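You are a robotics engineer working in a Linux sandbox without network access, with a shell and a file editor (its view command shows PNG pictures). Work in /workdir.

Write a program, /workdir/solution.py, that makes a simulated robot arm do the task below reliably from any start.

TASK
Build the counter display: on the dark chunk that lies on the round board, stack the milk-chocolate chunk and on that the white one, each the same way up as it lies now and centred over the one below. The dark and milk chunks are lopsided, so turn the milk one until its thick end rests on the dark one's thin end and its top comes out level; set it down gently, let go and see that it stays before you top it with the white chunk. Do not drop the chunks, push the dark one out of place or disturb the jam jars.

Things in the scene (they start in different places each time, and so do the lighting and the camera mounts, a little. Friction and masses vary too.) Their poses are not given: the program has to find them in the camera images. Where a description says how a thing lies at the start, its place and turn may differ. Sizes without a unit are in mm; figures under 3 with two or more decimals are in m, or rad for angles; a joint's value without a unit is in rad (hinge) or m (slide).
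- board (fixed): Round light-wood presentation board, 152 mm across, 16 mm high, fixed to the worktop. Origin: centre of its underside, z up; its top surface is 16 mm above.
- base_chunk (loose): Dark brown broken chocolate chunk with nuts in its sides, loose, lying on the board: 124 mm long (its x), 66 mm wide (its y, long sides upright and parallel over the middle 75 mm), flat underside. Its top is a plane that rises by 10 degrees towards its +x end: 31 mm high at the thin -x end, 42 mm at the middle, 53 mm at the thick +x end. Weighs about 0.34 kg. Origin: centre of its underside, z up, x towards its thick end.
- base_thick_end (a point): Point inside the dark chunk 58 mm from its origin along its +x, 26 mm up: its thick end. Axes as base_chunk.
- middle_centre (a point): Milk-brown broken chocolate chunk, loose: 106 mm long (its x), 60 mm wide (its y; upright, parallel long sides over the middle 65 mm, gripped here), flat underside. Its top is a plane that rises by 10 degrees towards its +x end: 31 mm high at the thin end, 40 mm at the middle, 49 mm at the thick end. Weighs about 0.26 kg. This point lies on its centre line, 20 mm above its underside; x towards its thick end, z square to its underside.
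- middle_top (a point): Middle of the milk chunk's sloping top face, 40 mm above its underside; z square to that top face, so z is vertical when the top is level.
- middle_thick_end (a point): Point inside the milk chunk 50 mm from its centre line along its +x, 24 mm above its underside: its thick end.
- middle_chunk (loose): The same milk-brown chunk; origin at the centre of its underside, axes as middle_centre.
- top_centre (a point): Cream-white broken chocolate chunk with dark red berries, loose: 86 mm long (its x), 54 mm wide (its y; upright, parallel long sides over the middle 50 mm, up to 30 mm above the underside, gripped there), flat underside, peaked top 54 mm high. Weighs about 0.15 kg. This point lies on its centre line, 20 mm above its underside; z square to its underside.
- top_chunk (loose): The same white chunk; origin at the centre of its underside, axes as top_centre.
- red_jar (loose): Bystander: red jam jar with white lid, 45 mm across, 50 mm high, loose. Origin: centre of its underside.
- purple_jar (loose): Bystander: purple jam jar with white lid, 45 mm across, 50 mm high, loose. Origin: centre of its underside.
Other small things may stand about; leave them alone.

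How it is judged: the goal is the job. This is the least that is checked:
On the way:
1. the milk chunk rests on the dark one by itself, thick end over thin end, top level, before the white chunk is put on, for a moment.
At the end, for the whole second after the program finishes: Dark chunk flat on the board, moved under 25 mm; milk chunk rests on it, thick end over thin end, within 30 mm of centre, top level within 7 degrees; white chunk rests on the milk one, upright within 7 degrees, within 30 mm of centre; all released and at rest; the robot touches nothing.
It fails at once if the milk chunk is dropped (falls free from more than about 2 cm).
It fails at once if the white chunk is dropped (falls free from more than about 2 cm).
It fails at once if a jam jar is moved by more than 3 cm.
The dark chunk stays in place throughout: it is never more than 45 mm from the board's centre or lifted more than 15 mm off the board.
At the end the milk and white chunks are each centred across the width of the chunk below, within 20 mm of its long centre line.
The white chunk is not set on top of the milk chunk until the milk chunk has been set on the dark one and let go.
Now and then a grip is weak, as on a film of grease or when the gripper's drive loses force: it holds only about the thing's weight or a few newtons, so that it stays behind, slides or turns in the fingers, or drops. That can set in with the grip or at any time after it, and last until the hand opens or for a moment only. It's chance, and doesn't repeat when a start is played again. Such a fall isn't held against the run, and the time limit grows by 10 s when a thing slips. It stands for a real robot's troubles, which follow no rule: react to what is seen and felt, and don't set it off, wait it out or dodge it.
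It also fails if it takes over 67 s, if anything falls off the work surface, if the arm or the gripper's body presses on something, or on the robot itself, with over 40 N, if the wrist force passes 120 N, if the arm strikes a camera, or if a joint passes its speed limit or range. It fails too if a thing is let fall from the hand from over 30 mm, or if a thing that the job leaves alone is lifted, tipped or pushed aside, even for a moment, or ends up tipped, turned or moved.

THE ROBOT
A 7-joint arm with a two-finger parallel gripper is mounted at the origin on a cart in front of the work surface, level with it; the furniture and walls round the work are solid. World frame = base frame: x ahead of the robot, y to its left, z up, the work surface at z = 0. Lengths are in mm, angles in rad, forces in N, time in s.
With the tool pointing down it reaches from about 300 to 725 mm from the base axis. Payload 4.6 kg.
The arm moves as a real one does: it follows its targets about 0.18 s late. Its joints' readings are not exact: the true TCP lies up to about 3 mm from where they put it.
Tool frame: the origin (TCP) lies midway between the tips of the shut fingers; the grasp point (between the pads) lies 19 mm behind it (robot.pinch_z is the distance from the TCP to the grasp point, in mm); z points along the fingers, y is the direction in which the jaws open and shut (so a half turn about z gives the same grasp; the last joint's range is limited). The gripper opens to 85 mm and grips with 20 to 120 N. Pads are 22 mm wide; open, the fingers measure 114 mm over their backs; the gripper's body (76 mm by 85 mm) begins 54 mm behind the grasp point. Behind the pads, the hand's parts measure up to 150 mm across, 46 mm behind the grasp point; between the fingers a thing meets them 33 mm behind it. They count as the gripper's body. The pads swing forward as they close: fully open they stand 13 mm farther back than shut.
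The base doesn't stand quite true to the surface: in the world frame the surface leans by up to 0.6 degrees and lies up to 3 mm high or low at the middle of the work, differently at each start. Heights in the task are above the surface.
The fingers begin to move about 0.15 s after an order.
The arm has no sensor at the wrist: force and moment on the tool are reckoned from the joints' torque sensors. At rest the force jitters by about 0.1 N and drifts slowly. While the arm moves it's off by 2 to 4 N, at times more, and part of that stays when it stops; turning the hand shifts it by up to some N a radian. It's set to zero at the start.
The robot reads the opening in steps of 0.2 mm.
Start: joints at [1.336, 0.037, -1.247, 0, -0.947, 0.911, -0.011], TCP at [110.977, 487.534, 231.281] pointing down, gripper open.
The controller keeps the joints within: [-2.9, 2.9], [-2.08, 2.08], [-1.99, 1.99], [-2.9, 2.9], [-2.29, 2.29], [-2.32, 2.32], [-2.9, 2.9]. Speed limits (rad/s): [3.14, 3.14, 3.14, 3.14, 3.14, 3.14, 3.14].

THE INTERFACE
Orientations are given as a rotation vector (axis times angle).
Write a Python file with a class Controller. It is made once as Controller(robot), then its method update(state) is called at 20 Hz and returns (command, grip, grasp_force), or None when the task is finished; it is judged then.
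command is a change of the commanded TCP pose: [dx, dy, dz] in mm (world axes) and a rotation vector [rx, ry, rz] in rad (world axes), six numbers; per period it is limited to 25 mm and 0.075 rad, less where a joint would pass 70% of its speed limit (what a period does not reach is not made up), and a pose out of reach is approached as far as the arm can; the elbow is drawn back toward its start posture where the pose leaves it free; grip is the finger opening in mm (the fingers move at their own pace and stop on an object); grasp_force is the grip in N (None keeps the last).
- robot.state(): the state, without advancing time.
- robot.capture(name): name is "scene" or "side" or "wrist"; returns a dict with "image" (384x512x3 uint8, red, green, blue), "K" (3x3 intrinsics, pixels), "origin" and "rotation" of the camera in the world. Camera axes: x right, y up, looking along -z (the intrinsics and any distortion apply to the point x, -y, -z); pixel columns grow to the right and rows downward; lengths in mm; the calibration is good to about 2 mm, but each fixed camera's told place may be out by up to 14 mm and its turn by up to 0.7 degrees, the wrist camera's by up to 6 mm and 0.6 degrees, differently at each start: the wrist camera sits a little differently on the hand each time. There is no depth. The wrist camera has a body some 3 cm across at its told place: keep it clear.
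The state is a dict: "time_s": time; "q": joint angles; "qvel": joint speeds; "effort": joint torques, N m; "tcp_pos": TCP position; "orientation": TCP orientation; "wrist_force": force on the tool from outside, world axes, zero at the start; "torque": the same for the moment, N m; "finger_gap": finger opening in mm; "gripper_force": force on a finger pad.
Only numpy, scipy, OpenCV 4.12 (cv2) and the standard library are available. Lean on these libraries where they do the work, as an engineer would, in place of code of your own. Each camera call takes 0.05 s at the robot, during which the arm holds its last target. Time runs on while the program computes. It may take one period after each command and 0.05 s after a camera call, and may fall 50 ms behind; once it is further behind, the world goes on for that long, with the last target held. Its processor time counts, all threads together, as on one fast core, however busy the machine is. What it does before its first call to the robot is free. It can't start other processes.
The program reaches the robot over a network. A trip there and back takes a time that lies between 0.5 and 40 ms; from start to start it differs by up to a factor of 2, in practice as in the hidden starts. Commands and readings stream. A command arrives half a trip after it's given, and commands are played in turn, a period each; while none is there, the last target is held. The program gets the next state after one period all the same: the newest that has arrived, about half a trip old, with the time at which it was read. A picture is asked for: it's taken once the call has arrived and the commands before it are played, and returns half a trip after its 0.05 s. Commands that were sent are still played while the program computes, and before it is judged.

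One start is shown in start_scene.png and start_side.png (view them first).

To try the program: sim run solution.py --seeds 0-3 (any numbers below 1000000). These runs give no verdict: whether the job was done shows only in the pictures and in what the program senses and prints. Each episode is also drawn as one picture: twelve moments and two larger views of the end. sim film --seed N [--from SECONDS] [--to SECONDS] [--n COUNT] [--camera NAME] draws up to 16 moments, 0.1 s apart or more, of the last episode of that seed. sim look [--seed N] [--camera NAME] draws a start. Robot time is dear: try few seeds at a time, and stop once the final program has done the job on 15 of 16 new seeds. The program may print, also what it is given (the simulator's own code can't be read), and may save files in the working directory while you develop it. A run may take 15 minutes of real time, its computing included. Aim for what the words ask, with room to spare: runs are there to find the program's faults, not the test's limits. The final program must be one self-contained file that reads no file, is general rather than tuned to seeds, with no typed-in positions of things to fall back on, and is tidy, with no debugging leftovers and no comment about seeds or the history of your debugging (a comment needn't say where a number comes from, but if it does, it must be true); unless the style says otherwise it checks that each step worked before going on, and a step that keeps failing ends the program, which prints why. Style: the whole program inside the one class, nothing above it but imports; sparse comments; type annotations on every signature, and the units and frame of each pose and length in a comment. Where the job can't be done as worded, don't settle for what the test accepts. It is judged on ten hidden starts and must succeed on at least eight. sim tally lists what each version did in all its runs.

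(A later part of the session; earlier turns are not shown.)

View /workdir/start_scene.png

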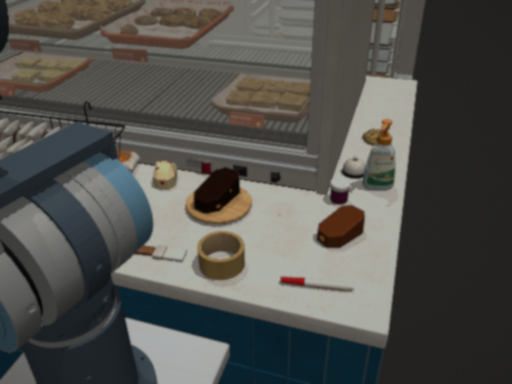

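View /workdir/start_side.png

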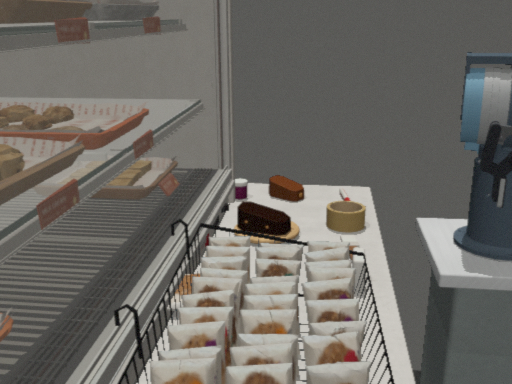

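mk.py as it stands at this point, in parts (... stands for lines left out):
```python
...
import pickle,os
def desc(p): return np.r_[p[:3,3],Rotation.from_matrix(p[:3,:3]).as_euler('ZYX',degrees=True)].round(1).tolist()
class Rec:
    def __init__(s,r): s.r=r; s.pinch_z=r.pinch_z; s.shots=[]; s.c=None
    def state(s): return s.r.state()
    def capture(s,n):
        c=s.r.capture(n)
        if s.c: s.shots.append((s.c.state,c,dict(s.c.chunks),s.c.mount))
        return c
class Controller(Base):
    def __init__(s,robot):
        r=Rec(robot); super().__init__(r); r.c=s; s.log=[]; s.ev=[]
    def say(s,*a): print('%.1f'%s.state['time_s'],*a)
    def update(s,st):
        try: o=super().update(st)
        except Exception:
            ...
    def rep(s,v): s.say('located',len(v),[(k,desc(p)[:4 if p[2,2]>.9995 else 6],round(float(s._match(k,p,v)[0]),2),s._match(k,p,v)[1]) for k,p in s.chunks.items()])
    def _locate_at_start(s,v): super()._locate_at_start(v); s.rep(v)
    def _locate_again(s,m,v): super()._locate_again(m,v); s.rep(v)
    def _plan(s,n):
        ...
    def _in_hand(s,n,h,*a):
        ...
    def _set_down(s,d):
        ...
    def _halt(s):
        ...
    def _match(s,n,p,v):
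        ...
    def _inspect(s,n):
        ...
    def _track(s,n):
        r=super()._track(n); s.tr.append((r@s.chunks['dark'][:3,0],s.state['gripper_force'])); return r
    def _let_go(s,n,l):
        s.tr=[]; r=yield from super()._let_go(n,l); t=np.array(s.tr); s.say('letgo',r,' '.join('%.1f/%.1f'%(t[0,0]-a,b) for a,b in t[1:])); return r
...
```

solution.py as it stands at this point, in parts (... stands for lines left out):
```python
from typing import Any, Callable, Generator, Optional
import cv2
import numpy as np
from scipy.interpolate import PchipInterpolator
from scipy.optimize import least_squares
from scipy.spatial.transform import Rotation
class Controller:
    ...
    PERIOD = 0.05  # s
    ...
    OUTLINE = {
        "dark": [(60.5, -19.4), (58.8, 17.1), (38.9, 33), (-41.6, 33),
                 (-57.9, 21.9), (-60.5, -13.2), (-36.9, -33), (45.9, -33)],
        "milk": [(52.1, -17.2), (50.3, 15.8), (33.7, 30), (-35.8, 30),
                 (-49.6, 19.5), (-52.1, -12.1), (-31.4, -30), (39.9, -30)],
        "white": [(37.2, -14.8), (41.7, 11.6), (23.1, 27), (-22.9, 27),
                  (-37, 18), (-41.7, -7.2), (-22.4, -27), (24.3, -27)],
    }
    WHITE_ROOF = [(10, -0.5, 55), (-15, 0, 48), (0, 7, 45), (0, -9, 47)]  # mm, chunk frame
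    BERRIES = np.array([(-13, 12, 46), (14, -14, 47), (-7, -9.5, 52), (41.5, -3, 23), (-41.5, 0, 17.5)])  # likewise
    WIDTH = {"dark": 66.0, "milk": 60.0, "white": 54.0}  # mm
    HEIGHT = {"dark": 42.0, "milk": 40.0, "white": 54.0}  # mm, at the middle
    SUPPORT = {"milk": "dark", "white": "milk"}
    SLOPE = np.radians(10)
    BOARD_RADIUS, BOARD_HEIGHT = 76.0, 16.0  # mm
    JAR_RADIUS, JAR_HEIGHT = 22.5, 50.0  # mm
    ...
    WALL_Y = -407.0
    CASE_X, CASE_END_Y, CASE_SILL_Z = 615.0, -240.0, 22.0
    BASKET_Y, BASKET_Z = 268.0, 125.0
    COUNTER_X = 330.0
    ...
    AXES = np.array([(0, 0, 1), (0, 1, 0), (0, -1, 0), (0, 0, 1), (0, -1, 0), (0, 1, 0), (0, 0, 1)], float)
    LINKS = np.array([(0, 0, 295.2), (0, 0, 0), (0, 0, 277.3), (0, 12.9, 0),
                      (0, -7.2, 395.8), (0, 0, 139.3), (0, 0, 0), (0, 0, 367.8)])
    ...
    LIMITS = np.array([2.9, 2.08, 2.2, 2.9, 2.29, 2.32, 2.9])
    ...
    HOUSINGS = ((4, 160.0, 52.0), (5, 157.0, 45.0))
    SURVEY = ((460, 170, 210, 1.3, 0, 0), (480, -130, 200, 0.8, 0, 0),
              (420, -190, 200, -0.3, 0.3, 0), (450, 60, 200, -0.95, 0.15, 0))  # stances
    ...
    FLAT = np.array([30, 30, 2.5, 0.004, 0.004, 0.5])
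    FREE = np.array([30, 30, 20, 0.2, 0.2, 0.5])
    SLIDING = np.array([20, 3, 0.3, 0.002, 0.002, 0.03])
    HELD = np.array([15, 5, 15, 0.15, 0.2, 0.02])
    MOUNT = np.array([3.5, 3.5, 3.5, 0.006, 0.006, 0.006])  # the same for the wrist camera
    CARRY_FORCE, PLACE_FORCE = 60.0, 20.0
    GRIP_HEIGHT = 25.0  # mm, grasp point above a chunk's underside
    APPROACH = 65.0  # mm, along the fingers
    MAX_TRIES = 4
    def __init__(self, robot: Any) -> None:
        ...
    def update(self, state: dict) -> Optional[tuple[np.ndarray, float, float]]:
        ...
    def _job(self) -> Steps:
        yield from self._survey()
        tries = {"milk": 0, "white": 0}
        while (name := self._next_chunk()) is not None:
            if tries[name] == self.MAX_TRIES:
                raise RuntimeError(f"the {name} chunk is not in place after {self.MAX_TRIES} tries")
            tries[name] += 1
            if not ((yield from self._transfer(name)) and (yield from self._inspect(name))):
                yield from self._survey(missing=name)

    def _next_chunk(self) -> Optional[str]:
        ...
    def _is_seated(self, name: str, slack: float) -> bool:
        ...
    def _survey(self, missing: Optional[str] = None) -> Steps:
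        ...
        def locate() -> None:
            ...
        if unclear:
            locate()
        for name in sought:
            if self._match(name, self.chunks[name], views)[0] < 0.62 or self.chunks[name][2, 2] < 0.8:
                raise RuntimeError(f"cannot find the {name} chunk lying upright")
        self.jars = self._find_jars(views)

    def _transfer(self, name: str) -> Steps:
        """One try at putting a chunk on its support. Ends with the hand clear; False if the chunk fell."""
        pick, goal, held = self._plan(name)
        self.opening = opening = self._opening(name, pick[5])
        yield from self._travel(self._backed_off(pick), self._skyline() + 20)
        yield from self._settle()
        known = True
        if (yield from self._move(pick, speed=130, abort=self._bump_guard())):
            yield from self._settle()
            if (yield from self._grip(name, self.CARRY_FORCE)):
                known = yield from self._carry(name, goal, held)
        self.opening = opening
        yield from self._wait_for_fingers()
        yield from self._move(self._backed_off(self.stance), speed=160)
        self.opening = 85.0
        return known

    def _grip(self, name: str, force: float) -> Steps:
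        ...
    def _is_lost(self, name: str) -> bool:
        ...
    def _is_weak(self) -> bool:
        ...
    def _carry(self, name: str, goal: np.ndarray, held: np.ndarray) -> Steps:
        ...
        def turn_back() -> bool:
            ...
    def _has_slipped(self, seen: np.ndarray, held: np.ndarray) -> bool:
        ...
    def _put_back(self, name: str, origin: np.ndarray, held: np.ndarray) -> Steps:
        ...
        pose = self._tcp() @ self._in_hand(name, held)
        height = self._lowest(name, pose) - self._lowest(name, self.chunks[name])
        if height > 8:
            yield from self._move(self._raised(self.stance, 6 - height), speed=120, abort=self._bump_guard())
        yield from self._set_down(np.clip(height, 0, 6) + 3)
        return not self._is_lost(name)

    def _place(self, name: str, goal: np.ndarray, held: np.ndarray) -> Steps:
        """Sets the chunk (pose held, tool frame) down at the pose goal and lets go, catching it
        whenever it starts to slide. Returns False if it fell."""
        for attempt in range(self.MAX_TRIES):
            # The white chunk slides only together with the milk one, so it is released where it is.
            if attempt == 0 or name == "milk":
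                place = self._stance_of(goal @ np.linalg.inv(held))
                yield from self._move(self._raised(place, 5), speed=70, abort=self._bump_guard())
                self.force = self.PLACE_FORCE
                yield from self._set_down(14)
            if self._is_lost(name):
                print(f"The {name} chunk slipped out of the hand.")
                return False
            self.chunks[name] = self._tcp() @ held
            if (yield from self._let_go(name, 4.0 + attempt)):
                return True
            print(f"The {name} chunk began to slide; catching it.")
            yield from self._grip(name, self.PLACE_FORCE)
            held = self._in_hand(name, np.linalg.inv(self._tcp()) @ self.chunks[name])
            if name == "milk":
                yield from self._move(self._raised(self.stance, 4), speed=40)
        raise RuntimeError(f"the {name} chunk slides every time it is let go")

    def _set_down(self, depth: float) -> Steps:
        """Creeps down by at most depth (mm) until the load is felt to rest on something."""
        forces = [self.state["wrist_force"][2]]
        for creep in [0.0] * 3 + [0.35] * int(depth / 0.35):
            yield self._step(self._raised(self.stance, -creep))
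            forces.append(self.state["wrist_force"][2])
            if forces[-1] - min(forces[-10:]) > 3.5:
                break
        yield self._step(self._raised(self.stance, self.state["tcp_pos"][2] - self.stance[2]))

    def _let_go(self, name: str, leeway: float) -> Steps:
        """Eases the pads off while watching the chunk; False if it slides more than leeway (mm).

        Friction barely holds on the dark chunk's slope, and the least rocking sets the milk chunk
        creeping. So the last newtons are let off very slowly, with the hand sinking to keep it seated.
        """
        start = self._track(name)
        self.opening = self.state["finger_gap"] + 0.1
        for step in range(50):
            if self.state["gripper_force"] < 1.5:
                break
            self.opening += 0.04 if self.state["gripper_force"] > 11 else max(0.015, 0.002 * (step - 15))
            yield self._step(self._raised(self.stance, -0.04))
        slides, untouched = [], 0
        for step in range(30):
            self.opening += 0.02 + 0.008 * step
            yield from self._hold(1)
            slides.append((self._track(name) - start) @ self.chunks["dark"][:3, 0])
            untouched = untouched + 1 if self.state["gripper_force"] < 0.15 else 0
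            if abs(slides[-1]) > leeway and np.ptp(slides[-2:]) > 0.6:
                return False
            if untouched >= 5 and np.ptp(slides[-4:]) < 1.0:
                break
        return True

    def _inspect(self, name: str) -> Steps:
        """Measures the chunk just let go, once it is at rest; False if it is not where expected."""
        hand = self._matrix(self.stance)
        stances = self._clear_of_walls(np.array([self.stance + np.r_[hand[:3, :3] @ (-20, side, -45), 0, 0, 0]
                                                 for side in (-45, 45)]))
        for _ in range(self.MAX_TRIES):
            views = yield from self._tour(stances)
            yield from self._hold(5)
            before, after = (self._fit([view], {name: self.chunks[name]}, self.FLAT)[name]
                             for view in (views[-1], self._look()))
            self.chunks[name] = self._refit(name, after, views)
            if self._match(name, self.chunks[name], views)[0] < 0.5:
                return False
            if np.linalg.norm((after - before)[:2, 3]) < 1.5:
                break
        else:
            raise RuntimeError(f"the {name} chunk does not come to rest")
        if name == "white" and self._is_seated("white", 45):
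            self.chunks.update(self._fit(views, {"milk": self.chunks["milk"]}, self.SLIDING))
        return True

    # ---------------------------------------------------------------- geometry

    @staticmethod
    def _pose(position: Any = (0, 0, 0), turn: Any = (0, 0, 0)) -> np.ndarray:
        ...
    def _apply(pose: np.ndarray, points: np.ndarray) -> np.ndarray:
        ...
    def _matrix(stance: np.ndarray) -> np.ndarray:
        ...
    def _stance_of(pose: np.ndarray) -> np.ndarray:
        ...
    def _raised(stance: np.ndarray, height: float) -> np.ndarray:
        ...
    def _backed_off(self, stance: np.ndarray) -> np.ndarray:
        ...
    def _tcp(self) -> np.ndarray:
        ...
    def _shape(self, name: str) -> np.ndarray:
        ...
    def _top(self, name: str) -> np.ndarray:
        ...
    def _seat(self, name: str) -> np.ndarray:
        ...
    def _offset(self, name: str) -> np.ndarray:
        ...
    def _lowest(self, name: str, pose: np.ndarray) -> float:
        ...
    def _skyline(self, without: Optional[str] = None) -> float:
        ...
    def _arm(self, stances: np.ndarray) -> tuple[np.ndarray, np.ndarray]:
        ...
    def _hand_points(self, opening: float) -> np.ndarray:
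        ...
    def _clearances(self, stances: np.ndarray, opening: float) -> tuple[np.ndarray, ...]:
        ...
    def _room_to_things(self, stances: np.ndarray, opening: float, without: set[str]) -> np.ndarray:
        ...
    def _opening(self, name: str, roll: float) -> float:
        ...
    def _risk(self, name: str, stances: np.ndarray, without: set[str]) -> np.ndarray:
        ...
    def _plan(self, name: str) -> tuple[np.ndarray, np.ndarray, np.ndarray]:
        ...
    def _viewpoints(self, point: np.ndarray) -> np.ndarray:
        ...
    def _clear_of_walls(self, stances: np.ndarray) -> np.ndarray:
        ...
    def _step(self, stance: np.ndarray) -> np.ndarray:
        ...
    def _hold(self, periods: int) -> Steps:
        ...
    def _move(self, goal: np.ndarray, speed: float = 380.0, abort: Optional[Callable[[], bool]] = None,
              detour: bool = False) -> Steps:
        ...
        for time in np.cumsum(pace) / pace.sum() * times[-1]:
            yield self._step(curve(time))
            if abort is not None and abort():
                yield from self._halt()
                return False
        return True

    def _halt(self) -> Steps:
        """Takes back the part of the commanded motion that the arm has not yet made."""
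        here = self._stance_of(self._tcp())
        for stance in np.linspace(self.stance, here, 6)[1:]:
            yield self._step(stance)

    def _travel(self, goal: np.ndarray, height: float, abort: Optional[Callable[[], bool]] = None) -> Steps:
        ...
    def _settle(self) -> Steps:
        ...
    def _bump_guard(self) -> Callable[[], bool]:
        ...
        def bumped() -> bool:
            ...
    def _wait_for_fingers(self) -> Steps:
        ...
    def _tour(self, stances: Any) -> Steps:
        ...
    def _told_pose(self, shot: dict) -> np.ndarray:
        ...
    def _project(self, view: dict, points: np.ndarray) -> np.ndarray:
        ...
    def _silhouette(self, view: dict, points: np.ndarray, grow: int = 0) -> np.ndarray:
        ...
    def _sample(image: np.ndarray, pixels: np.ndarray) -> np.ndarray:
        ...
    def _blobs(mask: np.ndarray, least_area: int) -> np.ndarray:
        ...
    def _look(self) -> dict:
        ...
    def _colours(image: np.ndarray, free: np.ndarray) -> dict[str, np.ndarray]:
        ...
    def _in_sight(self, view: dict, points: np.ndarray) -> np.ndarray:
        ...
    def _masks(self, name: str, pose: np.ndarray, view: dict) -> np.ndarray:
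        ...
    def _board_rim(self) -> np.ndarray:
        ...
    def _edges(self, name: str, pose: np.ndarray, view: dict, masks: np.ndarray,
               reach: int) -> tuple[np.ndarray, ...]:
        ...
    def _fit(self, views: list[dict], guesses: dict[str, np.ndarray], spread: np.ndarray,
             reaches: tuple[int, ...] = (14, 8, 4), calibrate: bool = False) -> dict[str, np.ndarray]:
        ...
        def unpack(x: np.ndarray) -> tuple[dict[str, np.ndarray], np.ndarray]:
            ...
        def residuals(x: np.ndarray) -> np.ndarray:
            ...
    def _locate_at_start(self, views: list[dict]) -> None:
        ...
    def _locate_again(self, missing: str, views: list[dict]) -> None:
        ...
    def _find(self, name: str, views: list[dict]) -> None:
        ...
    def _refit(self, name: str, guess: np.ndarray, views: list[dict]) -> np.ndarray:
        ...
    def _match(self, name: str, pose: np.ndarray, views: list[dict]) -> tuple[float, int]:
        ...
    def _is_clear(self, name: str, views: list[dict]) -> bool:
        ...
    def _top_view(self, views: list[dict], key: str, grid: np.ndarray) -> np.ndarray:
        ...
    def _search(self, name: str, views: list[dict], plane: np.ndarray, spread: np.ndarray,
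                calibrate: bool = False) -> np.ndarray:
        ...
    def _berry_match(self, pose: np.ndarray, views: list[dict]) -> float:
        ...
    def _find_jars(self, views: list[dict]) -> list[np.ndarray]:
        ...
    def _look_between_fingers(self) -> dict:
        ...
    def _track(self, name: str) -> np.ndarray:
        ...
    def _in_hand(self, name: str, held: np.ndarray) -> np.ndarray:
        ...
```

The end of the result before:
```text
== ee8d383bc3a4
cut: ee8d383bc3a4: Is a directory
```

```bash
cd /workdir && sed 's/^class Controller(Base)/class Dbg(Base)/' dbg.py > ex6.py && cat >> ex6.py <<'E'

class Controller(Dbg):
    # (name, mm per step in the last phase, seconds of dwell at ~1 N, hand z per step, hand uphill per step)
    TR=[('slow',.006,0,0,0),('slow dwell',.006,1.5,0,0),('mid',.03,0,0,0),('fast',.3,.5,0,0),('slow up',.01,0,0,.03),('slow sink',.01,0,-.03,0),('slow',.006,0,0,0),('mid',.03,0,0,0)]
    def _track(s,n): return Base._track(s,n)@s.chunks['dark'][:3,0]
    def _job(s):
        yield from s._survey()
        pick,goal,held=s._plan('milk')
        held=held@s._pose((-14,0,0));pick=s._stance_of(s.chunks['milk']@np.linalg.inv(held))
        s.opening=78;yield from s._travel(s._backed_off(pick),95);yield from s._settle()
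        yield from s._move(pick,130);yield from s._settle();yield from s._grip('milk',60)
        g=s._seat('milk')@s._pose((-10,0,0));up=s._top('dark')[:3,0]
        yield from s._travel(s._raised(s._stance_of(g@np.linalg.inv(held)),6),110);yield from s._settle()
        held=s._in_hand('milk',held);s.force=20;yield from s._hold(4);f0=s.state['wrist_force']
        yield from s._set_down(15);s.chunks['milk']=s._tcp()@held
        s.opening=s.state['finger_gap']+.1
        while s.state['gripper_force']>3.5:
            s.opening+=.04 if s.state['gripper_force']>11 else .015
            yield s._step(s._raised(s.stance,-.04))
        for name,rate,dwell,dz,du in s.TR:
            while s.state['gripper_force']>1.8:
                s.opening+=.012;yield from s._hold(1)
            yield from s._hold(3+int(dwell*20))
            base=s.opening;x0=s._track('milk');G=[]
            for i in range(90):
                s.opening+=rate;yield s._step(s.stance+np.r_[du*up+(0,0,dz),0,0,0]);G.append(s.state['gripper_force'])
                if G[-1]<.02 or (rate>.2 and i==2): break
            w=s.state['wrist_force']-f0;x1=s._track('milk')
            s.opening+=.03;yield from s._hold(1)
            o=s.opening;s.opening=base-.08;yield from s._hold(8);x2=s._track('milk')
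            s.say(name,'moved %.2f %.2f'%(x0-x1,x0-x2),'open %.2f'%(o-base),w.round(1),np.round(G,2)[::max(1,len(G)//14)].tolist(),'reclamp %.1f'%s.state['gripper_force'])
            if s.state['time_s']>61 or s.state['gripper_force']<.05: return
E
sim run ex6.py --seeds 203 | cut -c1-300
```

```text
seed 203: ran (36.11 s, 1.18 s of it while the program computed)
  peaks (forces smoothed over 0.04 s; joint_speed as a share of its limit): {'wrist_N': 14.61, 'joint_speed': 0.64}
  printed:
    6.6 located 4 [('dark', [482.4, -31.2, 16.4, -15.3], 0.88, 183), ('milk', [502.5, 126.2, -0.7, -125.5], 0.92, 137), ('white', [523.2, -222.1, -0.3, -115.1], 0.94, 109)]
    6.6 plan milk [[500, 123, 6, 55, 0, 0], [483, -31, 65, -15, 10, 0]] [[345.7, 233.9], [32.6, 59.4], [0.6, 0.4]] [40.]
    14.5 inhand [1.4, -0.3, 0.6, -0.5, 0.0, 1.0] gap 59.2 f 65 m 0.86
    16.0 down 5.3
    18.2 slow moved 0.18 1.84 open 0.05 [0.8 0.3 1.9] [0.06, 0.05, 0.04, 0.01] reclamp 1.7
    21.7 slow dwell moved 0.16 0.31 open 0.17 [ 0.6 -0.1  2.1] [1.68, 1.68, 1.68, 1.68, 1.68, 1.68, 1.68, 1.67, 1.52, 1.33, 1.14, 0.96, 0.8, 0.65, 0.51, 0.38, 0.28, 0.19, 0.13, 0.08, 0.05, 0.02, 0.01] reclamp 3.8
    23.5 mid moved -0.09 -0.03 open 0.18 [ 0.8 -0.2  2. ] [0.42, 0.42, 0.42, 0.14, 0.0] reclamp 1.8
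    25.0 fast moved -0.02 4.15 open 0.93 [0.6 0.3 4.9] [1.77, 1.77, 1.77] reclamp 9.6
    28.4 slow up moved 0.08 1.07 open 0.16 [ 0.7 -0.3  2.2] [0.91, 0.93, 0.89, 0.78, 0.58, 0.33, 0.25, 0.21, 0.16, 0.16, 0.15, 0.06, 0.0] reclamp 2.6
    31.0 slow sink moved 0.34 5.25 open 0.27 [0.8 0.1 1.9] [0.84, 0.84, 0.84, 0.73, 0.58, 0.45, 0.32, 0.24, 0.19, 0.17, 0.15, 0.13, 0.11, 0.1, 0.08, 0.06, 0.05, 0.03, 0.02, 0.06, 0.1, 0.12, 0.04, 0.0] reclamp 3.9
    33.4 slow moved 0.09 0.08 open 0.12 [0.9 0.7 2.2] [0.51, 0.51, 0.51, 0.46, 0.39, 0.32, 0.26, 0.21, 0.16, 0.12, 0.08, 0.06, 0.04, 0.02, 0.01] reclamp 1.4
    34.7 mid moved 0.03 0.02 open 0.30 [0.7 0.4 2.3] [1.36, 1.35, 1.36, 1.27, 0.87, 0.44, 0.16, 0.03, 0.0] reclamp 2.5
    Done after 34.7 s. Offsets from the seats, mm: {'milk': [4.3, -0.3, 1.5], 'white': [92.0, -173.9, -103.8]}
    saved 40
seed 203 drawn, picture: /workdir/pics/film_50_203.png
1 run
```

```bash
cd /workdir && sed 's/^class Controller(Base)/class Dbg(Base)/' dbg.py > ex7.py && cat >> ex7.py <<'E'

class Controller(Dbg):
    def _track(s,n): return Base._track(s,n)@s.chunks['dark'][:3,0]
    def _job(s):
        yield from s._survey()
        pick,goal,held=s._plan('milk')
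        held=held@s._pose((-14,0,0));pick=s._stance_of(s.chunks['milk']@np.linalg.inv(held))
        s.opening=78;yield from s._travel(s._backed_off(pick),95);yield from s._settle()
        yield from s._move(pick,130);yield from s._settle();yield from s._grip('milk',60)
        g=s._seat('milk');up=s._top('dark')[:3,0]
        yield from s._travel(s._raised(s._stance_of(g@np.linalg.inv(held)),6),110);yield from s._settle()
        held=s._in_hand('milk',held)
        while s.state['time_s']<59:
            yield from s._move(s._raised(s._stance_of(g@np.linalg.inv(held)),3),70);s.force=20;f0=s.state['wrist_force']
            yield from s._set_down(15);s.chunks['milk']=s._tcp()@held
            s.opening=s.state['finger_gap']+.1;x0=s._track('milk');G=[];D=[]
            while (F:=s.state['gripper_force'])>1.6:
                s.opening+=np.clip(.0035*F,.005,.04)
                yield s._step(s._raised(s.stance,-.04))
            yield from s._hold(8);base=s.opening;x1=s._track('milk')
            while s.state['gripper_force']>.02 and len(G)<50:
                s.opening+=.005+.0004*len(G);yield from s._hold(1);G.append(s.state['gripper_force'])
            for i in range(5):
                s.opening+=.03;yield from s._hold(1);D.append(x1-s._track('milk'))
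                if D[-1]>.8: break
            w=s.state['wrist_force']-f0
            s.opening=base-.5;yield from s._hold(7);x2=s._track('milk')
            s.say('moved %.2f %.2f'%(x0-x1,x1-x2),np.round(D,1),w.round(1),np.round(G,2)[::2].tolist(),'reclamp %.1f'%s.state['gripper_force'])
            held=np.linalg.inv(s._tcp())@s.chunks['milk'];s.opening=0;yield from s._hold(5)
            if s.state['gripper_force']<5: return
            yield from s._move(s._raised(s.stance,3),70)
E
sim run ex7.py --seeds 203 | cut -c1-300
```

```text
seed 203: ran (60.37 s, 1.21 s of it while the program computed)
  peaks (forces smoothed over 0.04 s; joint_speed as a share of its limit): {'wrist_N': 19.92, 'joint_speed': 0.64}
  printed:
    6.6 located 4 [('dark', [482.4, -31.2, 16.4, -15.3], 0.88, 183), ('milk', [502.5, 126.2, -0.7, -125.5], 0.92, 137), ('white', [523.2, -222.1, -0.3, -115.1], 0.94, 109)]
    6.6 plan milk [[500, 123, 6, 55, 0, 0], [483, -31, 65, -15, 10, 0]] [[345.7, 233.9], [32.6, 59.4], [0.6, 0.4]] [40.]
    14.6 inhand [1.1, -0.2, 0.7, -0.4, 0.0, 1.2] gap 59.2 f 65 m 0.85
    15.7 down 1.3
    20.6 moved 0.51 0.01 [0.1 0.2 0.1 0.  0.1] [ 0.2 -0.2  1.9] [1.48, 1.55, 1.5, 1.5, 1.26, 1.16, 0.95, 0.76, 0.58, 0.6, 0.59, 0.6, 0.6, 0.59, 0.56, 0.53, 0.53, 0.49, 0.49, 0.45, 0.2, 0.01] reclamp 17.6
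    22.5 down 1.7
    25.7 moved 0.75 7.00 [0.7 2.1] [0.8 0.4 2.6] [1.39, 1.4, 1.23, 1.02, 0.8, 0.57, 0.37, 0.19, 0.08, 0.01] reclamp 10.4
    27.3 down 0.1
    31.4 moved 0.11 -0.05 [0.1 0.1 0.1 0.1 0. ] [0.9 0.1 2.8] [0.9, 0.99, 0.89, 0.74, 0.69, 0.75, 0.78, 0.72, 0.6, 0.53, 0.53, 0.51, 0.5, 0.49, 0.48, 0.46, 0.33, 0.12, 0.03] reclamp 15.9
    33.2 down 1.4
    36.7 moved 0.39 0.46 [0.5 0.5 0.5 0.5 0.5] [ 0.6 -0.3  2.8] [1.83, 1.9, 1.76, 1.51, 1.25, 0.99, 0.72, 0.47, 0.25, 0.1, 0.04] reclamp 10.8
    38.6 down 2.1
    41.7 moved 0.41 8.17 [0.6 2.2] [-0.   0.9  2.9] [1.61, 1.61, 1.43, 1.22, 0.98, 0.74, 0.51, 0.3, 0.13, 0.04] reclamp 10.1
    43.7 down 2.3
    47.4 moved 0.54 9.17 [0.2 1.8] [ 0.6 -1.6  4.6] [0.7, 0.7, 0.7, 0.67, 0.67, 0.75, 0.74, 0.72, 0.7, 0.66, 0.62, 0.58, 0.59, 0.56, 0.53, 0.54, 0.36, 0.14, 0.04] reclamp 15.2
    49.4 down 2.2
    53.1 moved 0.54 0.31 [0.3 0.3 0.3 0.3 0.4] [ 0.9 -0.2  2. ] [0.98, 0.97, 0.85, 0.69, 0.53, 0.37, 0.24, 0.13, 0.08, 0.07, 0.05, 0.1, 0.05, 0.02] reclamp 9.6
    55.1 down 2.1
    58.3 moved 0.41 0.35 [0.4 0.4 0.4 0.4 0.4] [1.2 0.2 4.1] [0.9, 0.85, 0.71, 0.53, 0.36, 0.22, 0.12, 0.05, 0.01] reclamp 9.4
    Done after 59.0 s. Offsets from the seats, mm: {'milk': [-0.1, 0.2, 0.6], 'white': [90.2, -173.3, -100.3]}
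    saved 41
seed 203 drawn, picture: /workdir/pics/film_51_203.png
1 run
```

```bash
cd /workdir && cat > lg2.py <<'E'
import pickle,sys,numpy as np
s,l,e=pickle.load(open('d/r_%03d.pkl'%int(sys.argv[1]),'rb'))
for a,b in eval(sys.argv[2]):
  print('---')
  L=[x for x in l if a<x[0]['time_s']<b]
  for st,c,o in L[::2]:
    print('%.2f'%st['time_s'],'%.2f'%c[2],st['tcp_pos'].round(2),st['wrist_force'].round(2),st['torque'].round(3),round(st['gripper_force'],2),round(o,3))
E
python3 lg2.py 41 '[(22.2,25.4),(33,36.3),(38.4,41.4)]'
```

```text
---
22.24 62.01 [470.89 -28.7   64.58] [-1.55  2.46 -2.33] [-0.395 -0.049  0.175] 22.04 0
22.34 61.31 [471.  -28.7  63.8] [-1.13  2.78 -2.4 ] [-0.44  -0.001  0.151] 22.04 0
22.44 63.15 [471.07 -28.71  63.15] [-3.3   2.94  7.79] [-0.635  0.136  0.109] 23.7 0
22.62 63.07 [471.69 -28.74  63.14] [-4.38  2.77 11.04] [-0.729  0.089  0.142] 24.32 59.98
22.73 62.99 [471.69 -28.74  63.14] [-4.36  2.66 10.88] [-0.735  0.076  0.143] 24.32 60.06
22.82 62.91 [471.69 -28.74  63.15] [-4.94  2.74  9.75] [-0.726  0.145  0.147] 24.15 60.14
22.93 62.83 [471.69 -28.74  63.15] [-4.61  2.75  9.79] [-0.728  0.135  0.134] 24.15 60.22
23.02 62.75 [471.69 -28.74  63.15] [-4.59  2.6   9.84] [-0.738  0.156  0.142] 24.15 60.3
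23.12 62.67 [471.69 -28.74  63.15] [-4.58  2.76  9.72] [-0.72   0.158  0.128] 24.15 60.38
23.23 62.59 [471.67 -28.74  63.12] [-1.53  2.78 -2.51] [-0.472 -0.038  0.171] 5.73 60.434
23.32 62.51 [471.57 -28.73  63.09] [-1.49  2.7  -2.39] [-0.454 -0.071  0.179] 3.68 60.463
23.43 62.43 [471.4  -28.72  63.04] [-1.65  2.67 -2.31] [-0.471 -0.046  0.179] 2.39 60.482
23.52 62.35 [471.28 -28.72  63.01] [-1.48  2.78 -2.24] [-0.484 -0.047  0.167] 1.79 60.495
23.62 62.31 [471.15 -28.71  62.91] [-1.4   2.51 -1.91] [-0.453 -0.028  0.157] 1.48 60.501
23.73 62.31 [471.1  -28.71  62.86] [-1.16  2.8  -0.31] [-0.486 -0.068  0.142] 1.41 60.501
23.82 62.31 [471.09 -28.71  62.84] [-1.23  2.8   0.77] [-0.471 -0.096  0.142] 1.33 60.501
23.93 62.31 [471.07 -28.71  62.82] [-1.3   2.8   1.77] [-0.477 -0.118  0.137] 1.36 60.501
24.02 62.31 [471.04 -28.71  62.79] [-1.33  2.91  1.95] [-0.496 -0.12   0.155] 1.38 60.506
24.21 62.31 [470.97 -28.7   62.71] [-1.23  2.94  2.1 ] [-0.456 -0.129  0.138] 1.4 60.517
24.31 62.31 [470.93 -28.7   62.66] [-0.98  2.58  2.1 ] [-0.463 -0.112  0.137] 1.33 60.53
24.41 62.31 [470.81 -28.69  62.56] [-1.12  2.79  1.5 ] [-0.447 -0.101  0.127] 1.13 60.544
24.51 62.31 [470.77 -28.69  62.51] [-1.33  2.76  1.22] [-0.442 -0.098  0.126] 0.92 60.56
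24.61 62.31 [470.74 -28.69  62.48] [-1.2   2.69  0.85] [-0.433 -0.09   0.147] 0.69 60.578
24.71 62.31 [470.71 -28.66  62.44] [-1.28  2.6   0.24] [-0.49  -0.056  0.122] 0.46 60.597
24.81 62.31 [470.68 -28.65  62.4 ] [-1.1   2.43 -0.1 ] [-0.473 -0.049  0.132] 0.28 60.618
24.91 62.31 [470.66 -28.65  62.38] [-1.02  2.74 -0.27] [-0.461 -0.039  0.123] 0.12 60.64
25.01 62.31 [470.6  -28.63  62.34] [-1.05  2.57 -0.62] [-0.454 -0.028  0.118] 0.04 60.664
25.11 62.31 [470.59 -28.63  62.33] [-1.15  2.58 -0.62] [-0.467 -0.045  0.122] 0.0 60.724
25.38 62.31 [470.59 -28.63  62.33] [-0.98  2.56 -0.75] [-0.472 -0.024  0.13 ] 0.01 60.001
---
33.02 64.28 [478.49 -30.58  66.87] [-0.65  3.06 -3.03] [-0.511  0.12   0.08 ] 22.05 0
33.12 63.58 [478.56 -30.58  66.08] [-0.2   3.07 -2.82] [-0.493  0.162  0.065] 22.05 0
33.22 65.64 [478.82 -30.59  65.69] [-3.37  2.98  9.97] [-0.757  0.338  0.019] 24.16 59.94
33.40 65.56 [479.14 -30.61  65.7 ] [-2.99  2.92  8.92] [-0.79   0.287  0.05 ] 24.05 60.02
33.50 65.48 [479.14 -30.61  65.7 ] [-2.99  2.85  8.83] [-0.766  0.283  0.02 ] 24.04 60.1
33.60 65.40 [479.14 -30.61  65.7 ] [-3.2   2.78  8.95] [-0.768  0.29   0.034] 24.04 60.18
33.70 65.32 [479.14 -30.61  65.7 ] [-2.99  2.9   8.98] [-0.759  0.3    0.021] 24.04 60.26
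33.80 65.24 [479.14 -30.61  65.7 ] [-3.    2.66  8.86] [-0.766  0.296  0.023] 24.04 60.34
33.90 65.16 [479.09 -30.6   65.65] [-1.2   3.03 -3.47] [-0.464  0.182  0.072] 8.05 60.408
34.00 65.08 [479.11 -30.6   65.67] [-0.14  2.55 -2.75] [-0.459  0.149  0.058] 2.96 60.432
34.10 65.04 [479.12 -30.6   65.67] [-0.35  2.48 -2.37] [-0.484  0.137  0.049] 0.74 60.439
34.20 65.04 [478.95 -30.59  65.61] [-0.44  2.57 -1.19] [-0.505  0.091  0.056] 0.77 60.439
34.30 65.04 [478.82 -30.59  65.53] [-0.33  2.62 -0.61] [-0.502  0.066  0.066] 0.95 60.439
34.40 65.04 [478.69 -30.58  65.46] [-0.42  2.82  0.27] [-0.543  0.059  0.053] 1.33 60.439
34.50 65.04 [478.6  -30.57  65.41] [-0.24  2.95  0.89] [-0.534  0.056  0.061] 1.59 60.444
34.68 65.04 [478.51 -30.57  65.35] [-0.09  2.84  1.75] [-0.524  0.048  0.043] 1.87 60.455
34.78 65.04 [478.48 -30.57  65.34] [-0.12  2.93  2.13] [-0.509  0.031  0.053] 1.84 60.468
34.88 65.04 [478.43 -30.56  65.31] [-0.05  2.74  2.03] [-0.512  0.048  0.04 ] 1.63 60.482
34.98 65.04 [478.34 -30.56  65.24] [-0.11  2.79  1.76] [-0.505  0.064  0.037] 1.38 60.498
35.08 65.04 [478.28 -30.55  65.2 ] [0.13 2.81 1.19] [-0.517  0.102  0.015] 1.12 60.516
35.18 65.04 [478.23 -30.55  65.16] [0.08 2.98 0.58] [-0.52   0.103  0.027] 0.85 60.535
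35.28 65.04 [478.18 -30.55  65.12] [0.29 2.73 0.16] [-0.504  0.126  0.008] 0.59 60.556
35.38 65.04 [478.13 -30.54  65.08] [ 0.15  2.64 -0.14] [-0.484  0.124  0.029] 0.35 60.578
35.48 65.04 [478.1  -30.54  65.07] [ 0.27  2.63 -0.83] [-0.499  0.138  0.008] 0.15 60.602
35.58 65.04 [478.07 -30.51  65.06] [ 0.04  2.86 -0.82] [-0.553  0.157  0.011] 0.06 60.628
35.68 65.04 [478.07 -30.51  65.06] [ 0.08  2.85 -0.9 ] [-0.542  0.149  0.02 ] 0.02 60.671
35.87 65.04 [478.07 -30.51  65.07] [ 0.14  2.95 -1.07] [-0.542  0.15   0.017] 0.0 60.731
36.12 65.04 [478.07 -30.51  65.07] [ 0.37  2.83 -0.98] [-0.532  0.133  0.02 ] 0.0 60.791
---
38.42 63.91 [478.36 -30.62  66.37] [ 0.16  3.79 -4.24] [-0.821  0.233  0.016] 22.04 0
38.52 63.21 [478.27 -30.61  65.47] [-0.38  3.95 -3.09] [-0.733  0.197  0.048] 22.1 0
38.62 65.30 [478.76 -30.65  65.32] [-3.99  3.94 10.74] [-1.009  0.28   0.087] 24.36 59.94
38.81 65.22 [479.07 -30.67  65.33] [-3.75  4.11  9.82] [-1.034  0.206  0.104] 24.27 60.02
38.91 65.14 [479.07 -30.67  65.33] [-3.8   3.89  9.58] [-1.028  0.214  0.092] 24.27 60.1
39.01 65.06 [479.07 -30.67  65.33] [-3.97  3.81  9.67] [-1.024  0.211  0.095] 24.27 60.18
39.11 64.98 [479.07 -30.67  65.33] [-3.52  3.87  9.65] [-1.025  0.213  0.086] 24.27 60.26
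39.21 64.90 [479.07 -30.67  65.33] [-3.73  4.08  9.58] [-1.011  0.227  0.097] 24.27 60.34
39.31 64.82 [479.02 -30.66  65.28] [-1.43  4.05 -3.86] [-0.715  0.115  0.117] 8.82 60.411
39.41 64.74 [479.03 -30.66  65.29] [-0.99  3.91 -3.65] [-0.77   0.054  0.123] 3.71 60.44
39.51 64.66 [478.95 -30.66  65.28] [-0.93  3.79 -3.74] [-0.752  0.06   0.124] 2.13 60.458
39.61 64.62 [478.81 -30.65  65.22] [-0.76  4.08 -2.  ] [-0.801  0.024  0.132] 0.91 60.464
39.71 64.62 [478.73 -30.65  65.16] [-0.91  4.07 -1.16] [-0.778 -0.017  0.127] 0.86 60.464
39.81 64.62 [478.61 -30.64  65.08] [-0.71  4.13 -0.47] [-0.749 -0.     0.1  ] 1.17 60.464
39.91 64.62 [478.54 -30.63  65.03] [-0.6   4.14  0.18] [-0.733 -0.006  0.11 ] 1.44 60.464
40.01 64.62 [478.48 -30.63  65.  ] [-0.61  4.22  0.71] [-0.747 -0.014  0.104] 1.57 60.469
40.19 64.62 [478.4  -30.62  64.96] [-0.49  3.95  1.58] [-0.746 -0.014  0.088] 1.61 60.48
40.29 64.62 [478.34 -30.62  64.92] [-0.57  4.02  1.63] [-0.74  -0.027  0.098] 1.54 60.493
40.39 64.62 [478.27 -30.62  64.86] [-0.13  4.17  1.09] [-0.753  0.009  0.085] 1.33 60.507
40.49 64.62 [478.21 -30.61  64.82] [-0.31  4.11  0.68] [-0.777  0.04   0.073] 1.1 60.523
40.59 64.62 [478.17 -30.61  64.79] [-0.18  3.91  0.15] [-0.763  0.057  0.063] 0.86 60.541
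40.69 64.62 [478.12 -30.61  64.75] [-0.56  3.94 -0.16] [-0.741  0.07   0.064] 0.63 60.56
40.79 64.62 [478.08 -30.61  64.72] [-0.09  4.04 -0.59] [-0.753  0.08   0.066] 0.4 60.581
40.89 64.62 [478.04 -30.6   64.68] [-0.38  3.89 -0.95] [-0.728  0.068  0.07 ] 0.21 60.603
40.99 64.62 [478.01 -30.6   64.66] [-0.21  3.98 -0.98] [-0.748  0.08   0.072] 0.08 60.627
41.09 64.62 [477.99 -30.6   64.65] [-0.24  4.04 -1.25] [-0.763  0.089  0.08 ] 0.01 60.67
41.27 64.62 [477.97 -30.6   64.63] [-0.44  4.24 -1.45] [-0.78   0.078  0.082] 0.0 59.964
```

View /workdir/pics/film_49_203.png

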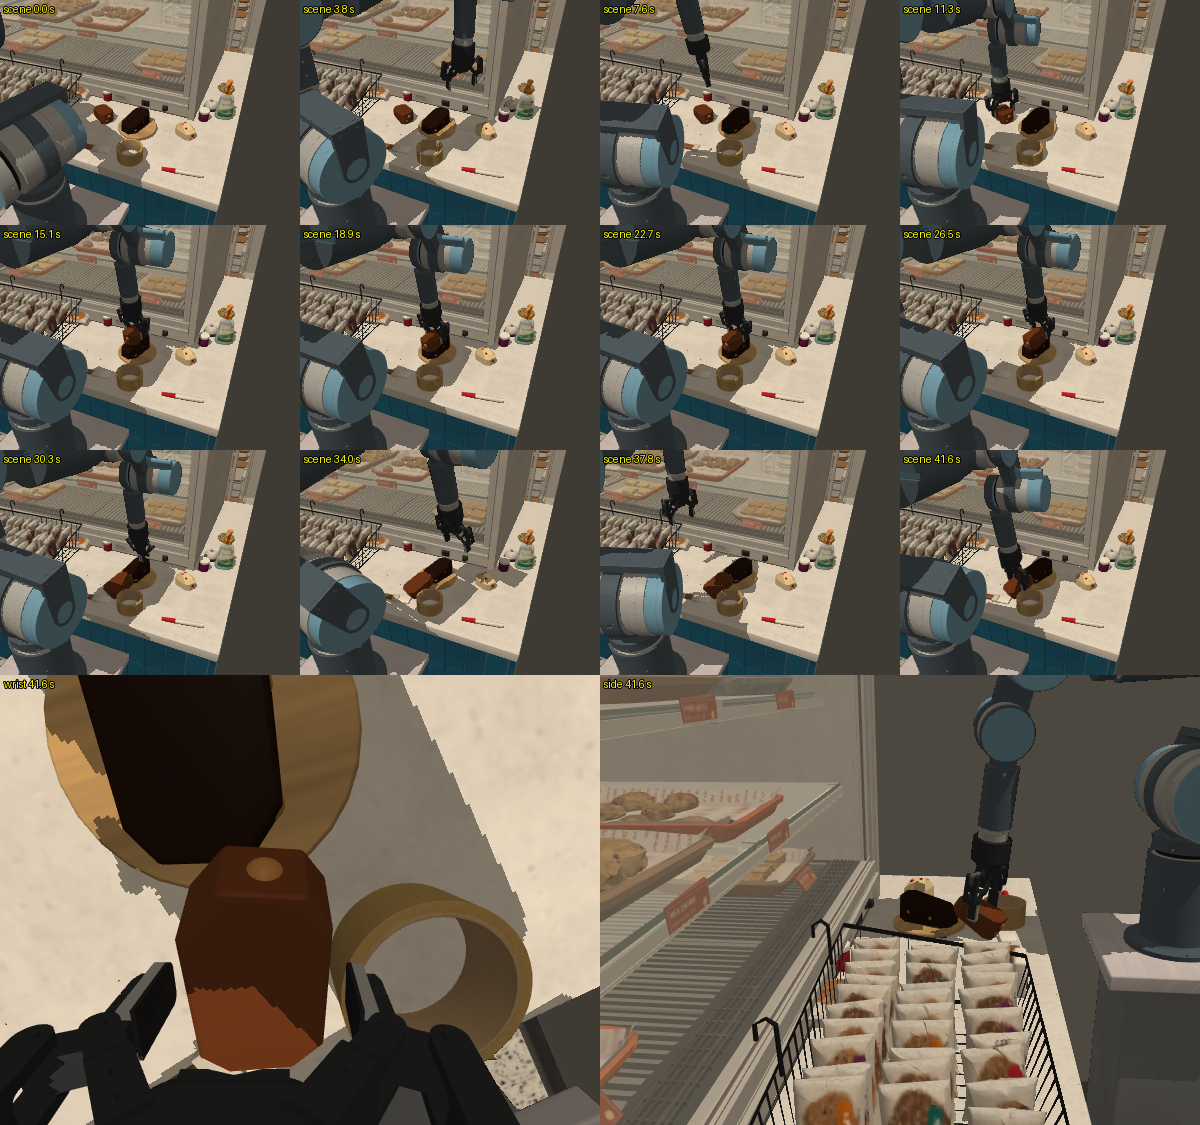

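```bash
cd /workdir && cp solution.py v18.py && python3 - <<'E'
s=open('solution.py').read()
a=s.index('    def _place(self'); b=s.index('    def _inspect(self')
s=s[:a]+'''    def _place(self, name: str, goal: np.ndarray, held: np.ndarray) -> Steps:
        """Sets the chunk (pose held, tool frame) down at the pose goal and lets go, catching it
        whenever it starts to slide. Returns False if it fell."""
        place = self._stance_of(goal @ np.linalg.inv(held))
        yield from self._move(self._raised(place, 5), speed=70, abort=self._bump_guard())
        self.force = self.PLACE_FORCE
        yield from self._set_down(14)
        if self._is_lost(name):
            print(f"The {name} chunk slipped out of the hand.")
            return False
        self.chunks[name] = self._tcp() @ held
        self.opening = self.state["finger_gap"] + 0.3
        for _ in range(self.MAX_TRIES):
            yield from self._slacken()
            snug = self.opening
            if (yield from self._let_go(name)):
                return True
            print(f"The {name} chunk began to slide; catching it.")
            self.opening = snug - 0.25
            yield from self._brake(name)
        raise RuntimeError(f"the {name} chunk slides every time it is let go")

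    def _set_down(self, depth: float) -> Steps:
        """Creeps down by at most depth (mm) until the load is felt to rest on something."""
        forces = [self.state["wrist_force"][2]]
        for creep in [0.0] * 3 + [0.35] * int(depth / 0.35):
            yield self._step(self._raised(self.stance, -creep))
            forces.append(self.state["wrist_force"][2])
            if forces[-1] - min(forces[-10:]) > 3.5:
                break
        yield from self._freeze()

    def _slacken(self) -> Steps:
        """Eases the grip until the chunk lies flat by its own weight, then steadies it with a light touch.

        Friction holds the milk chunk on the slope only from rest: once moving, however slowly,
        it may slide on. So nothing must be moving when the pads come off.
        """
        for _ in range(120):
            if self.state["gripper_force"] < 0.3:
                break
            self.opening += np.clip(0.005 * self.state["gripper_force"], 0.02, 0.05)
            yield from self._hold(1)
        self.opening -= 0.12
        yield from self._freeze()
        path = []
        while len(path) < 12 or (np.ptp(path[-6:], axis=0).max() > 0.02 and len(path) < 40):
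            yield from self._hold(1)
            path.append(self.state["tcp_pos"])

    def _let_go(self, name: str) -> Steps:
        """Draws the pads off very slowly while watching the chunk; False as soon as it slides."""
        start, slides, untouched = self._track(name), [0.0], 0
        for step in range(30):
            self.opening += 0.015 + 0.001 * step + 0.02 * untouched
            yield from self._hold(1)
            slides.append((start - self._track(name)) @ self.chunks["dark"][:3, 0])
            untouched = untouched + 1 if self.state["gripper_force"] < 0.05 else 0
            if slides[-1] > 1.0 and slides[-1] - slides[-2] > 0.5:
                return False
            if untouched >= 5:
                break
        return True

    def _brake(self, name: str) -> Steps:
        """Stops the milk chunk with the pads and draws it back up, or presses the white one on it."""
        if name == "white":
            yield self._step(self._raised(self.stance, -3))
        yield from self._hold(8)
        self._track(name)
        if name == "milk":
            uphill = self._top("dark")[:3, 0] * self._offset(name)[0]
            yield from self._move(self.stance + np.r_[uphill, 0, 0, 0], speed=30)
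            yield from self._hold(4)
            self.chunks[name][:3, 3] += uphill

'''+s[b:]
def rep(a,b):
    global s
    assert s.count(a)==1,a
    s=s.replace(a,b)
rep('''    def _halt(self)''','''    def _freeze(self) -> Steps:
        """Commands the pose the hand is in, which stops it creeping after its target."""
        here = self._stance_of(self._tcp())
        yield self._step(here)

    def _halt(self)''')
rep('''        here = self._stance_of(self._tcp())
        yield self._step(here)
''','''        yield self._step(self._stance_of(self._tcp()))
''')
rep("(yield from self._transfer(name)) and","(yield from self._transfer(name, tries[name] > 1)) and")
rep("def _transfer(self, name: str)","def _transfer(self, name: str, wary: bool)")
rep("self._move(pick, speed=130, abort","self._move(pick, speed=35 if wary else 130, abort")
open('solution.py','w').write(s)
m=open('mk.py').read()
m=m.replace("def _let_go(s,n,l):","def _slacken(s):\n        t=s.state['time_s']; yield from super()._slacken(); s.say('slack %.1fs F %.2f'%(s.state['time_s']-t,s.state['gripper_force']))\n    def _let_go(s,n):").replace("_let_go(n,l)","_let_go(n)").replace("'%.1f/%.1f'%(t[0,0]-a,b)","'%.1f/%.2f'%(t[0,0]-a,b)")
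m=m.replace("s.log=[];","s.log=[]; s.tr=[];")
open('mk.py','w').write(m)
E
python3 mk.py; sed 's/^class Controller(Base)/class Dbg(Base)/' dbg.py > ex8.py && cat >> ex8.py <<'E'

class Controller(Dbg):
    def _job(s):
        yield from s._survey()
        pick,goal,held=s._plan('milk')
        s.opening=78;yield from s._travel(s._backed_off(pick),95);yield from s._settle()
        yield from s._move(pick,130);yield from s._settle();yield from s._grip('milk',60)
        yield from s._travel(s._raised(s._stance_of(goal@np.linalg.inv(held)),8),110);yield from s._settle()
        held=s._in_hand('milk',held)
        while s.state['time_s']<55:
            yield from s._place('milk',goal,held)
            yield from s._grip('milk',20);held=np.linalg.inv(s._tcp())@s.chunks['milk']
            if s.state['finger_gap']<58: return
E
sim run ex8.py --seeds 203 | cut -c1-300
```

```text
seed 203: ran (56.78 s, 1.13 s of it while the program computed)
  peaks (forces smoothed over 0.04 s; joint_speed as a share of its limit): {'wrist_N': 15.3, 'joint_speed': 0.64}
  printed:
    6.6 located 4 [('dark', [482.4, -31.2, 16.4, -15.3], 0.88, 183), ('milk', [502.5, 126.2, -0.7, -125.5], 0.92, 137), ('white', [523.2, -222.1, -0.3, -115.1], 0.94, 109)]
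    6.6 plan milk [[500, 123, 6, 55, 0, 0], [483, -31, 65, -15, 10, 0]] [[345.7, 233.9], [32.6, 59.4], [0.6, 0.4]] [40.]
    14.5 inhand [1.1, -0.4, 0.4, -0.4, 0.0, 1.0] gap 59.2 f 65 m 0.86
    15.9 down 3.5
    19.1 slack 3.2s F 0.96
    20.7 letgo True -0.0/0.96 -0.0/0.97 -0.1/0.72 -0.0/0.49 -0.1/0.31 -0.0/0.14 -0.0/0.10 -0.0/0.04 -0.0/0.01 -0.1/0.01 -0.1/0.00 -0.0/0.00
    22.5 down 3.9
    24.2 slack 1.7s F 0.49
    25.9 letgo True -0.1/0.49 -0.0/0.49 -0.1/0.36 -0.0/0.20 -0.1/0.14 0.0/0.12 -0.0/0.09 -0.0/0.06 -0.0/0.03 -0.1/0.01 -0.0/0.00 -0.0/0.00 -0.0/0.00
    27.8 down 3.9
    29.0 slack 1.2s F 0.42
    30.4 letgo True 0.0/0.43 -0.0/0.42 -0.0/0.27 0.0/0.17 0.1/0.10 0.1/0.06 0.1/0.02 0.1/0.00 0.1/0.02 0.0/0.00 0.0/0.00
    32.3 down 4.0
    33.5 slack 1.2s F 0.59
    35.0 letgo True 0.0/0.60 -0.0/0.60 -0.1/0.45 -0.1/0.27 -0.1/0.14 -0.1/0.06 0.0/0.02 -0.1/0.00 -0.0/0.00 -0.0/0.00 -0.0/0.00
    36.9 down 4.3
    38.2 slack 1.2s F 0.73
    39.9 letgo True -0.1/0.74 -0.1/0.75 -0.1/0.62 -0.1/0.43 -0.1/0.27 -0.1/0.16 -0.0/0.11 -0.1/0.06 -0.1/0.02 -0.1/0.00 -0.0/0.00 -0.1/0.00 -0.1/0.00
    41.8 down 4.4
    43.2 slack 1.3s F 0.79
    44.8 letgo True 0.1/0.80 -0.0/0.80 -0.1/0.68 -0.0/0.48 -0.0/0.30 0.1/0.16 0.1/0.09 0.0/0.04 0.0/0.01 0.1/0.00 0.1/0.00 0.0/0.00
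    46.7 down 4.5
    48.1 slack 1.4s F 0.70
    49.7 letgo True -0.1/0.71 -0.0/0.72 -0.1/0.57 -0.0/0.39 0.0/0.25 -0.0/0.14 -0.0/0.07 -0.0/0.03 -0.0/0.01 -0.0/0.00 -0.0/0.00 -0.0/0.00
    51.7 down 4.6
    53.2 slack 1.4s F 0.59
    55.0 letgo True -0.0/0.61 -0.1/0.62 -0.0/0.48 -0.1/0.33 -0.0/0.21 -0.0/0.13 -0.1/0.07 -0.0/0.03 0.1/0.09 -0.1/0.05 -0.0/0.00 -0.1/0.00 -0.0/0.00 0.0/0.00
    Done after 55.5 s. Offsets from the seats, mm: {'milk': [-0.4, 0.5, 0.3], 'white': [89.4, -173.2, -100.3]}
    saved 42
seed 203 drawn, picture: /workdir/pics/film_52_203.png
1 run
```

```bash
cd /workdir && sed -i 's/if self.state\["gripper_force"\] < 0.3:/if self.state["gripper_force"] < 0.2:/' solution.py && python3 mk.py && sed 's/^class Controller(Base)/class Dbg(Base)/' dbg.py > ex9.py && cat >> ex9.py <<'E'

class Controller(Dbg):
    done=set()
    def _let_go(s,n):
        if n in s.done: return (yield from super()._let_go(n))
        s.done.add(n); d=np.r_[-s._top('dark')[:3,0]*.08,0,0,0]
        for i in range(12): yield s._step(s.stance+d)
        g=super()._let_go(n)
        try:
            while True:
                next(g); yield s._step(s.stance+d*1.5)
        except StopIteration as e: return e.value
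    def _brake(s,n):
        yield from super()._brake(n); s.say('braked',s._offset(n).round(1),s.state['gripper_force'],s.state['wrist_force'])
E
sim run ex9.py --seeds 203 | cut -c1-300; sim run dbg.py --seeds 203 | cut -c1-300
```

```text
seed 203: ran (59.82 s, 4.84 s of it while the program computed)
  peaks (forces smoothed over 0.04 s; joint_speed as a share of its limit): {'wrist_N': 15.56, 'joint_speed': 0.67}
  printed:
    6.6 located 4 [('dark', [482.4, -31.2, 16.4, -15.3], 0.88, 183), ('milk', [502.5, 126.2, -0.7, -125.5], 0.92, 137), ('white', [523.2, -222.1, -0.3, -115.1], 0.94, 109)]
    6.6 plan milk [[500, 123, 6, 55, 0, 0], [483, -31, 65, -15, 10, 0]] [[345.7, 233.9], [32.6, 59.4], [0.6, 0.4]] [40.]
    12.7 inhand [1.2, -0.8, 0.0, -0.3, 0.0, 0.5] gap 59.2 f 65 m 0.89
    15.2 inhand [0.0, 0.1, 0.1, -0.1, 0.0, 0.2] gap 59.2 f 65 m 0.87
    16.9 down 3.9
    19.5 slack 2.7s F 1.05
    21.2 letgo False 0.2/1.06 0.4/1.05 0.6/0.78 0.8/0.52 1.0/0.29 1.1/0.13 1.2/0.03 2.1/0.00
    The milk chunk began to slide; catching it.
    22.5 braked [0.  0.5 1. ] 5.642827386036515 [-1.47842065  4.08886067 -3.31221769]
    24.9 slack 2.4s F 0.47
    26.1 letgo True 0.0/0.47 0.0/0.47 0.0/0.25 0.0/0.11 -0.0/0.04 -0.0/0.01 -0.0/0.00 0.1/0.00 0.0/0.00
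    29.4 INSPECT milk True [ 0.8 71. ] [[0.1, 0.7, 0.0, 0.7, -0.0, 0.0]]
    29.4 plan white [[523, -222, 6, 65, 0, 0], [481, -31, 105, -15, 0, 0]] [[23.0, 217.2], [18.4, 35.5], [0.8, 0.6]] [29.]
    34.0 inhand [0.7, -1.2, -1.0, -0.2, -0.0, -0.4] gap 52.8 f 63 m 0.93
    36.8 inhand [0.0, 0.1, -0.3, -0.1, 0.0, 0.4] gap 52.8 f 63 m 0.92
    39.0 down 8.4
    41.5 slack 2.5s F 0.00
    42.8 letgo True -2.9/0.00 -15.4/0.00 -17.1/0.00 -17.0/0.00 -16.9/0.00
    46.6 INSPECT white False [  0.22 120.  ] [[0.1, 0.7, 0.0, 0.7, -0.0, 0.0], [27.4, -2.7, -0.6, 178.2, 0.0, -0.0]]
    52.6 located 4 [('dark', [482.4, -31.2, 16.4, -15.3], 0.58, 175), ('milk', [392.6, -2.7, 25.0, 157.1, 31.5, -2.0], 0.94, 117), ('white', [352.7, -68.8, 64.0, 37.0, -4.8, 14.4], 0.36, 106)]
    56.9 located 6 [('dark', [486.0, -32.1, 16.5, -15.0], 0.87, 283), ('milk', [392.6, -2.7, 25.0, 157.1, 31.5, -2.0], 0.94, 185), ('white', [313.8, -71.5, 16.9, -120.8, 3.4, 5.4], 0.36, 196)]
    Stopped: cannot find the white chunk lying upright
    saved 43
seed 203 drawn, picture: /workdir/pics/film_53_203.png
1 run
seed 203: ran (61.13 s, 4.43 s of it while the program computed)
  peaks (forces smoothed over 0.04 s; joint_speed as a share of its limit): {'wrist_N': 15.54, 'joint_speed': 0.67}
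  printed:
    6.6 located 4 [('dark', [482.4, -31.2, 16.4, -15.3], 0.88, 183), ('milk', [502.5, 126.2, -0.7, -125.5], 0.92, 137), ('white', [523.2, -222.1, -0.3, -115.1], 0.94, 109)]
    6.6 plan milk [[500, 123, 6, 55, 0, 0], [483, -31, 65, -15, 10, 0]] [[345.7, 233.9], [32.6, 59.4], [0.6, 0.4]] [40.]
    12.0 inhand [1.1, -0.8, 0.0, -0.3, 0.0, 0.5] gap 59.2 f 65 m 0.89
    14.6 inhand [-0.2, 0.0, 0.2, -0.1, 0.0, 0.0] gap 59.2 f 65 m 0.86
    16.2 down 3.9
    18.7 slack 2.6s F 0.94
    20.3 letgo True 0.1/0.97 0.1/0.97 0.1/0.68 0.1/0.41 0.1/0.19 0.1/0.11 0.1/0.08 0.2/0.02 0.1/0.00 0.1/0.00 0.2/0.00 0.0/0.00
    23.7 INSPECT milk True [ 0.77 73.  ] [[0.5, 0.7, 0.5, 0.4, 0.0, 0.0]]
    23.7 plan white [[523, -222, 6, 65, 0, 0], [480, -31, 106, -15, 0, 0]] [[23.0, 216.9], [18.4, 36.3], [0.8, 0.6]] [29.]
    28.3 inhand [0.8, -1.3, -1.2, -0.3, -0.0, -0.4] gap 52.8 f 63 m 0.93
    31.1 inhand [0.0, 0.2, -0.3, -0.1, 0.0, 0.4] gap 52.8 f 63 m 0.91
    33.3 down 8.0
    36.4 slack 3.1s F 0.36
    37.1 letgo False 0.1/0.35 0.2/0.38 0.2/0.15 0.3/0.04 1.6/0.00
    The white chunk began to slide; catching it.
    39.7 slack 2.0s F 0.55
    40.5 letgo False 0.0/0.55 0.0/0.55 0.2/0.34 0.2/0.15 0.9/0.03 2.6/0.03
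    The white chunk began to slide; catching it.
    43.2 slack 2.2s F 0.00
    43.9 letgo True 0.0/0.00 0.0/0.00 0.0/0.00 0.0/0.00 0.0/0.00
    47.7 INSPECT white False [8.00e-02 1.13e+02] [[0.5, 0.7, 0.5, 0.4, 0.0, 0.0], [-6.6, 3.9, 0.6, -175.1, -0.0, 0.0]]
    53.8 located 4 [('dark', [482.4, -31.2, 16.4, -15.3], 0.78, 175), ('milk', [395.0, -6.7, 27.0, 158.5, 33.8, -1.7], 0.92, 110), ('white', [352.7, -68.9, 64.0, 37.2, -4.8, 14.2], 0.36, 106)]
    58.3 located 6 [('dark', [482.4, -31.2, 16.4, -15.3], 0.8, 283), ('milk', [395.0, -6.7, 27.0, 158.5, 33.8, -1.7], 0.93, 181), ('white', [315.1, -72.6, 17.6, -117.4, 4.9, 9.0], 0.36, 198)]
    Stopped: cannot find the white chunk lying upright
    saved 44
seed 203 drawn, picture: /workdir/pics/film_54_203.png
1 run
```

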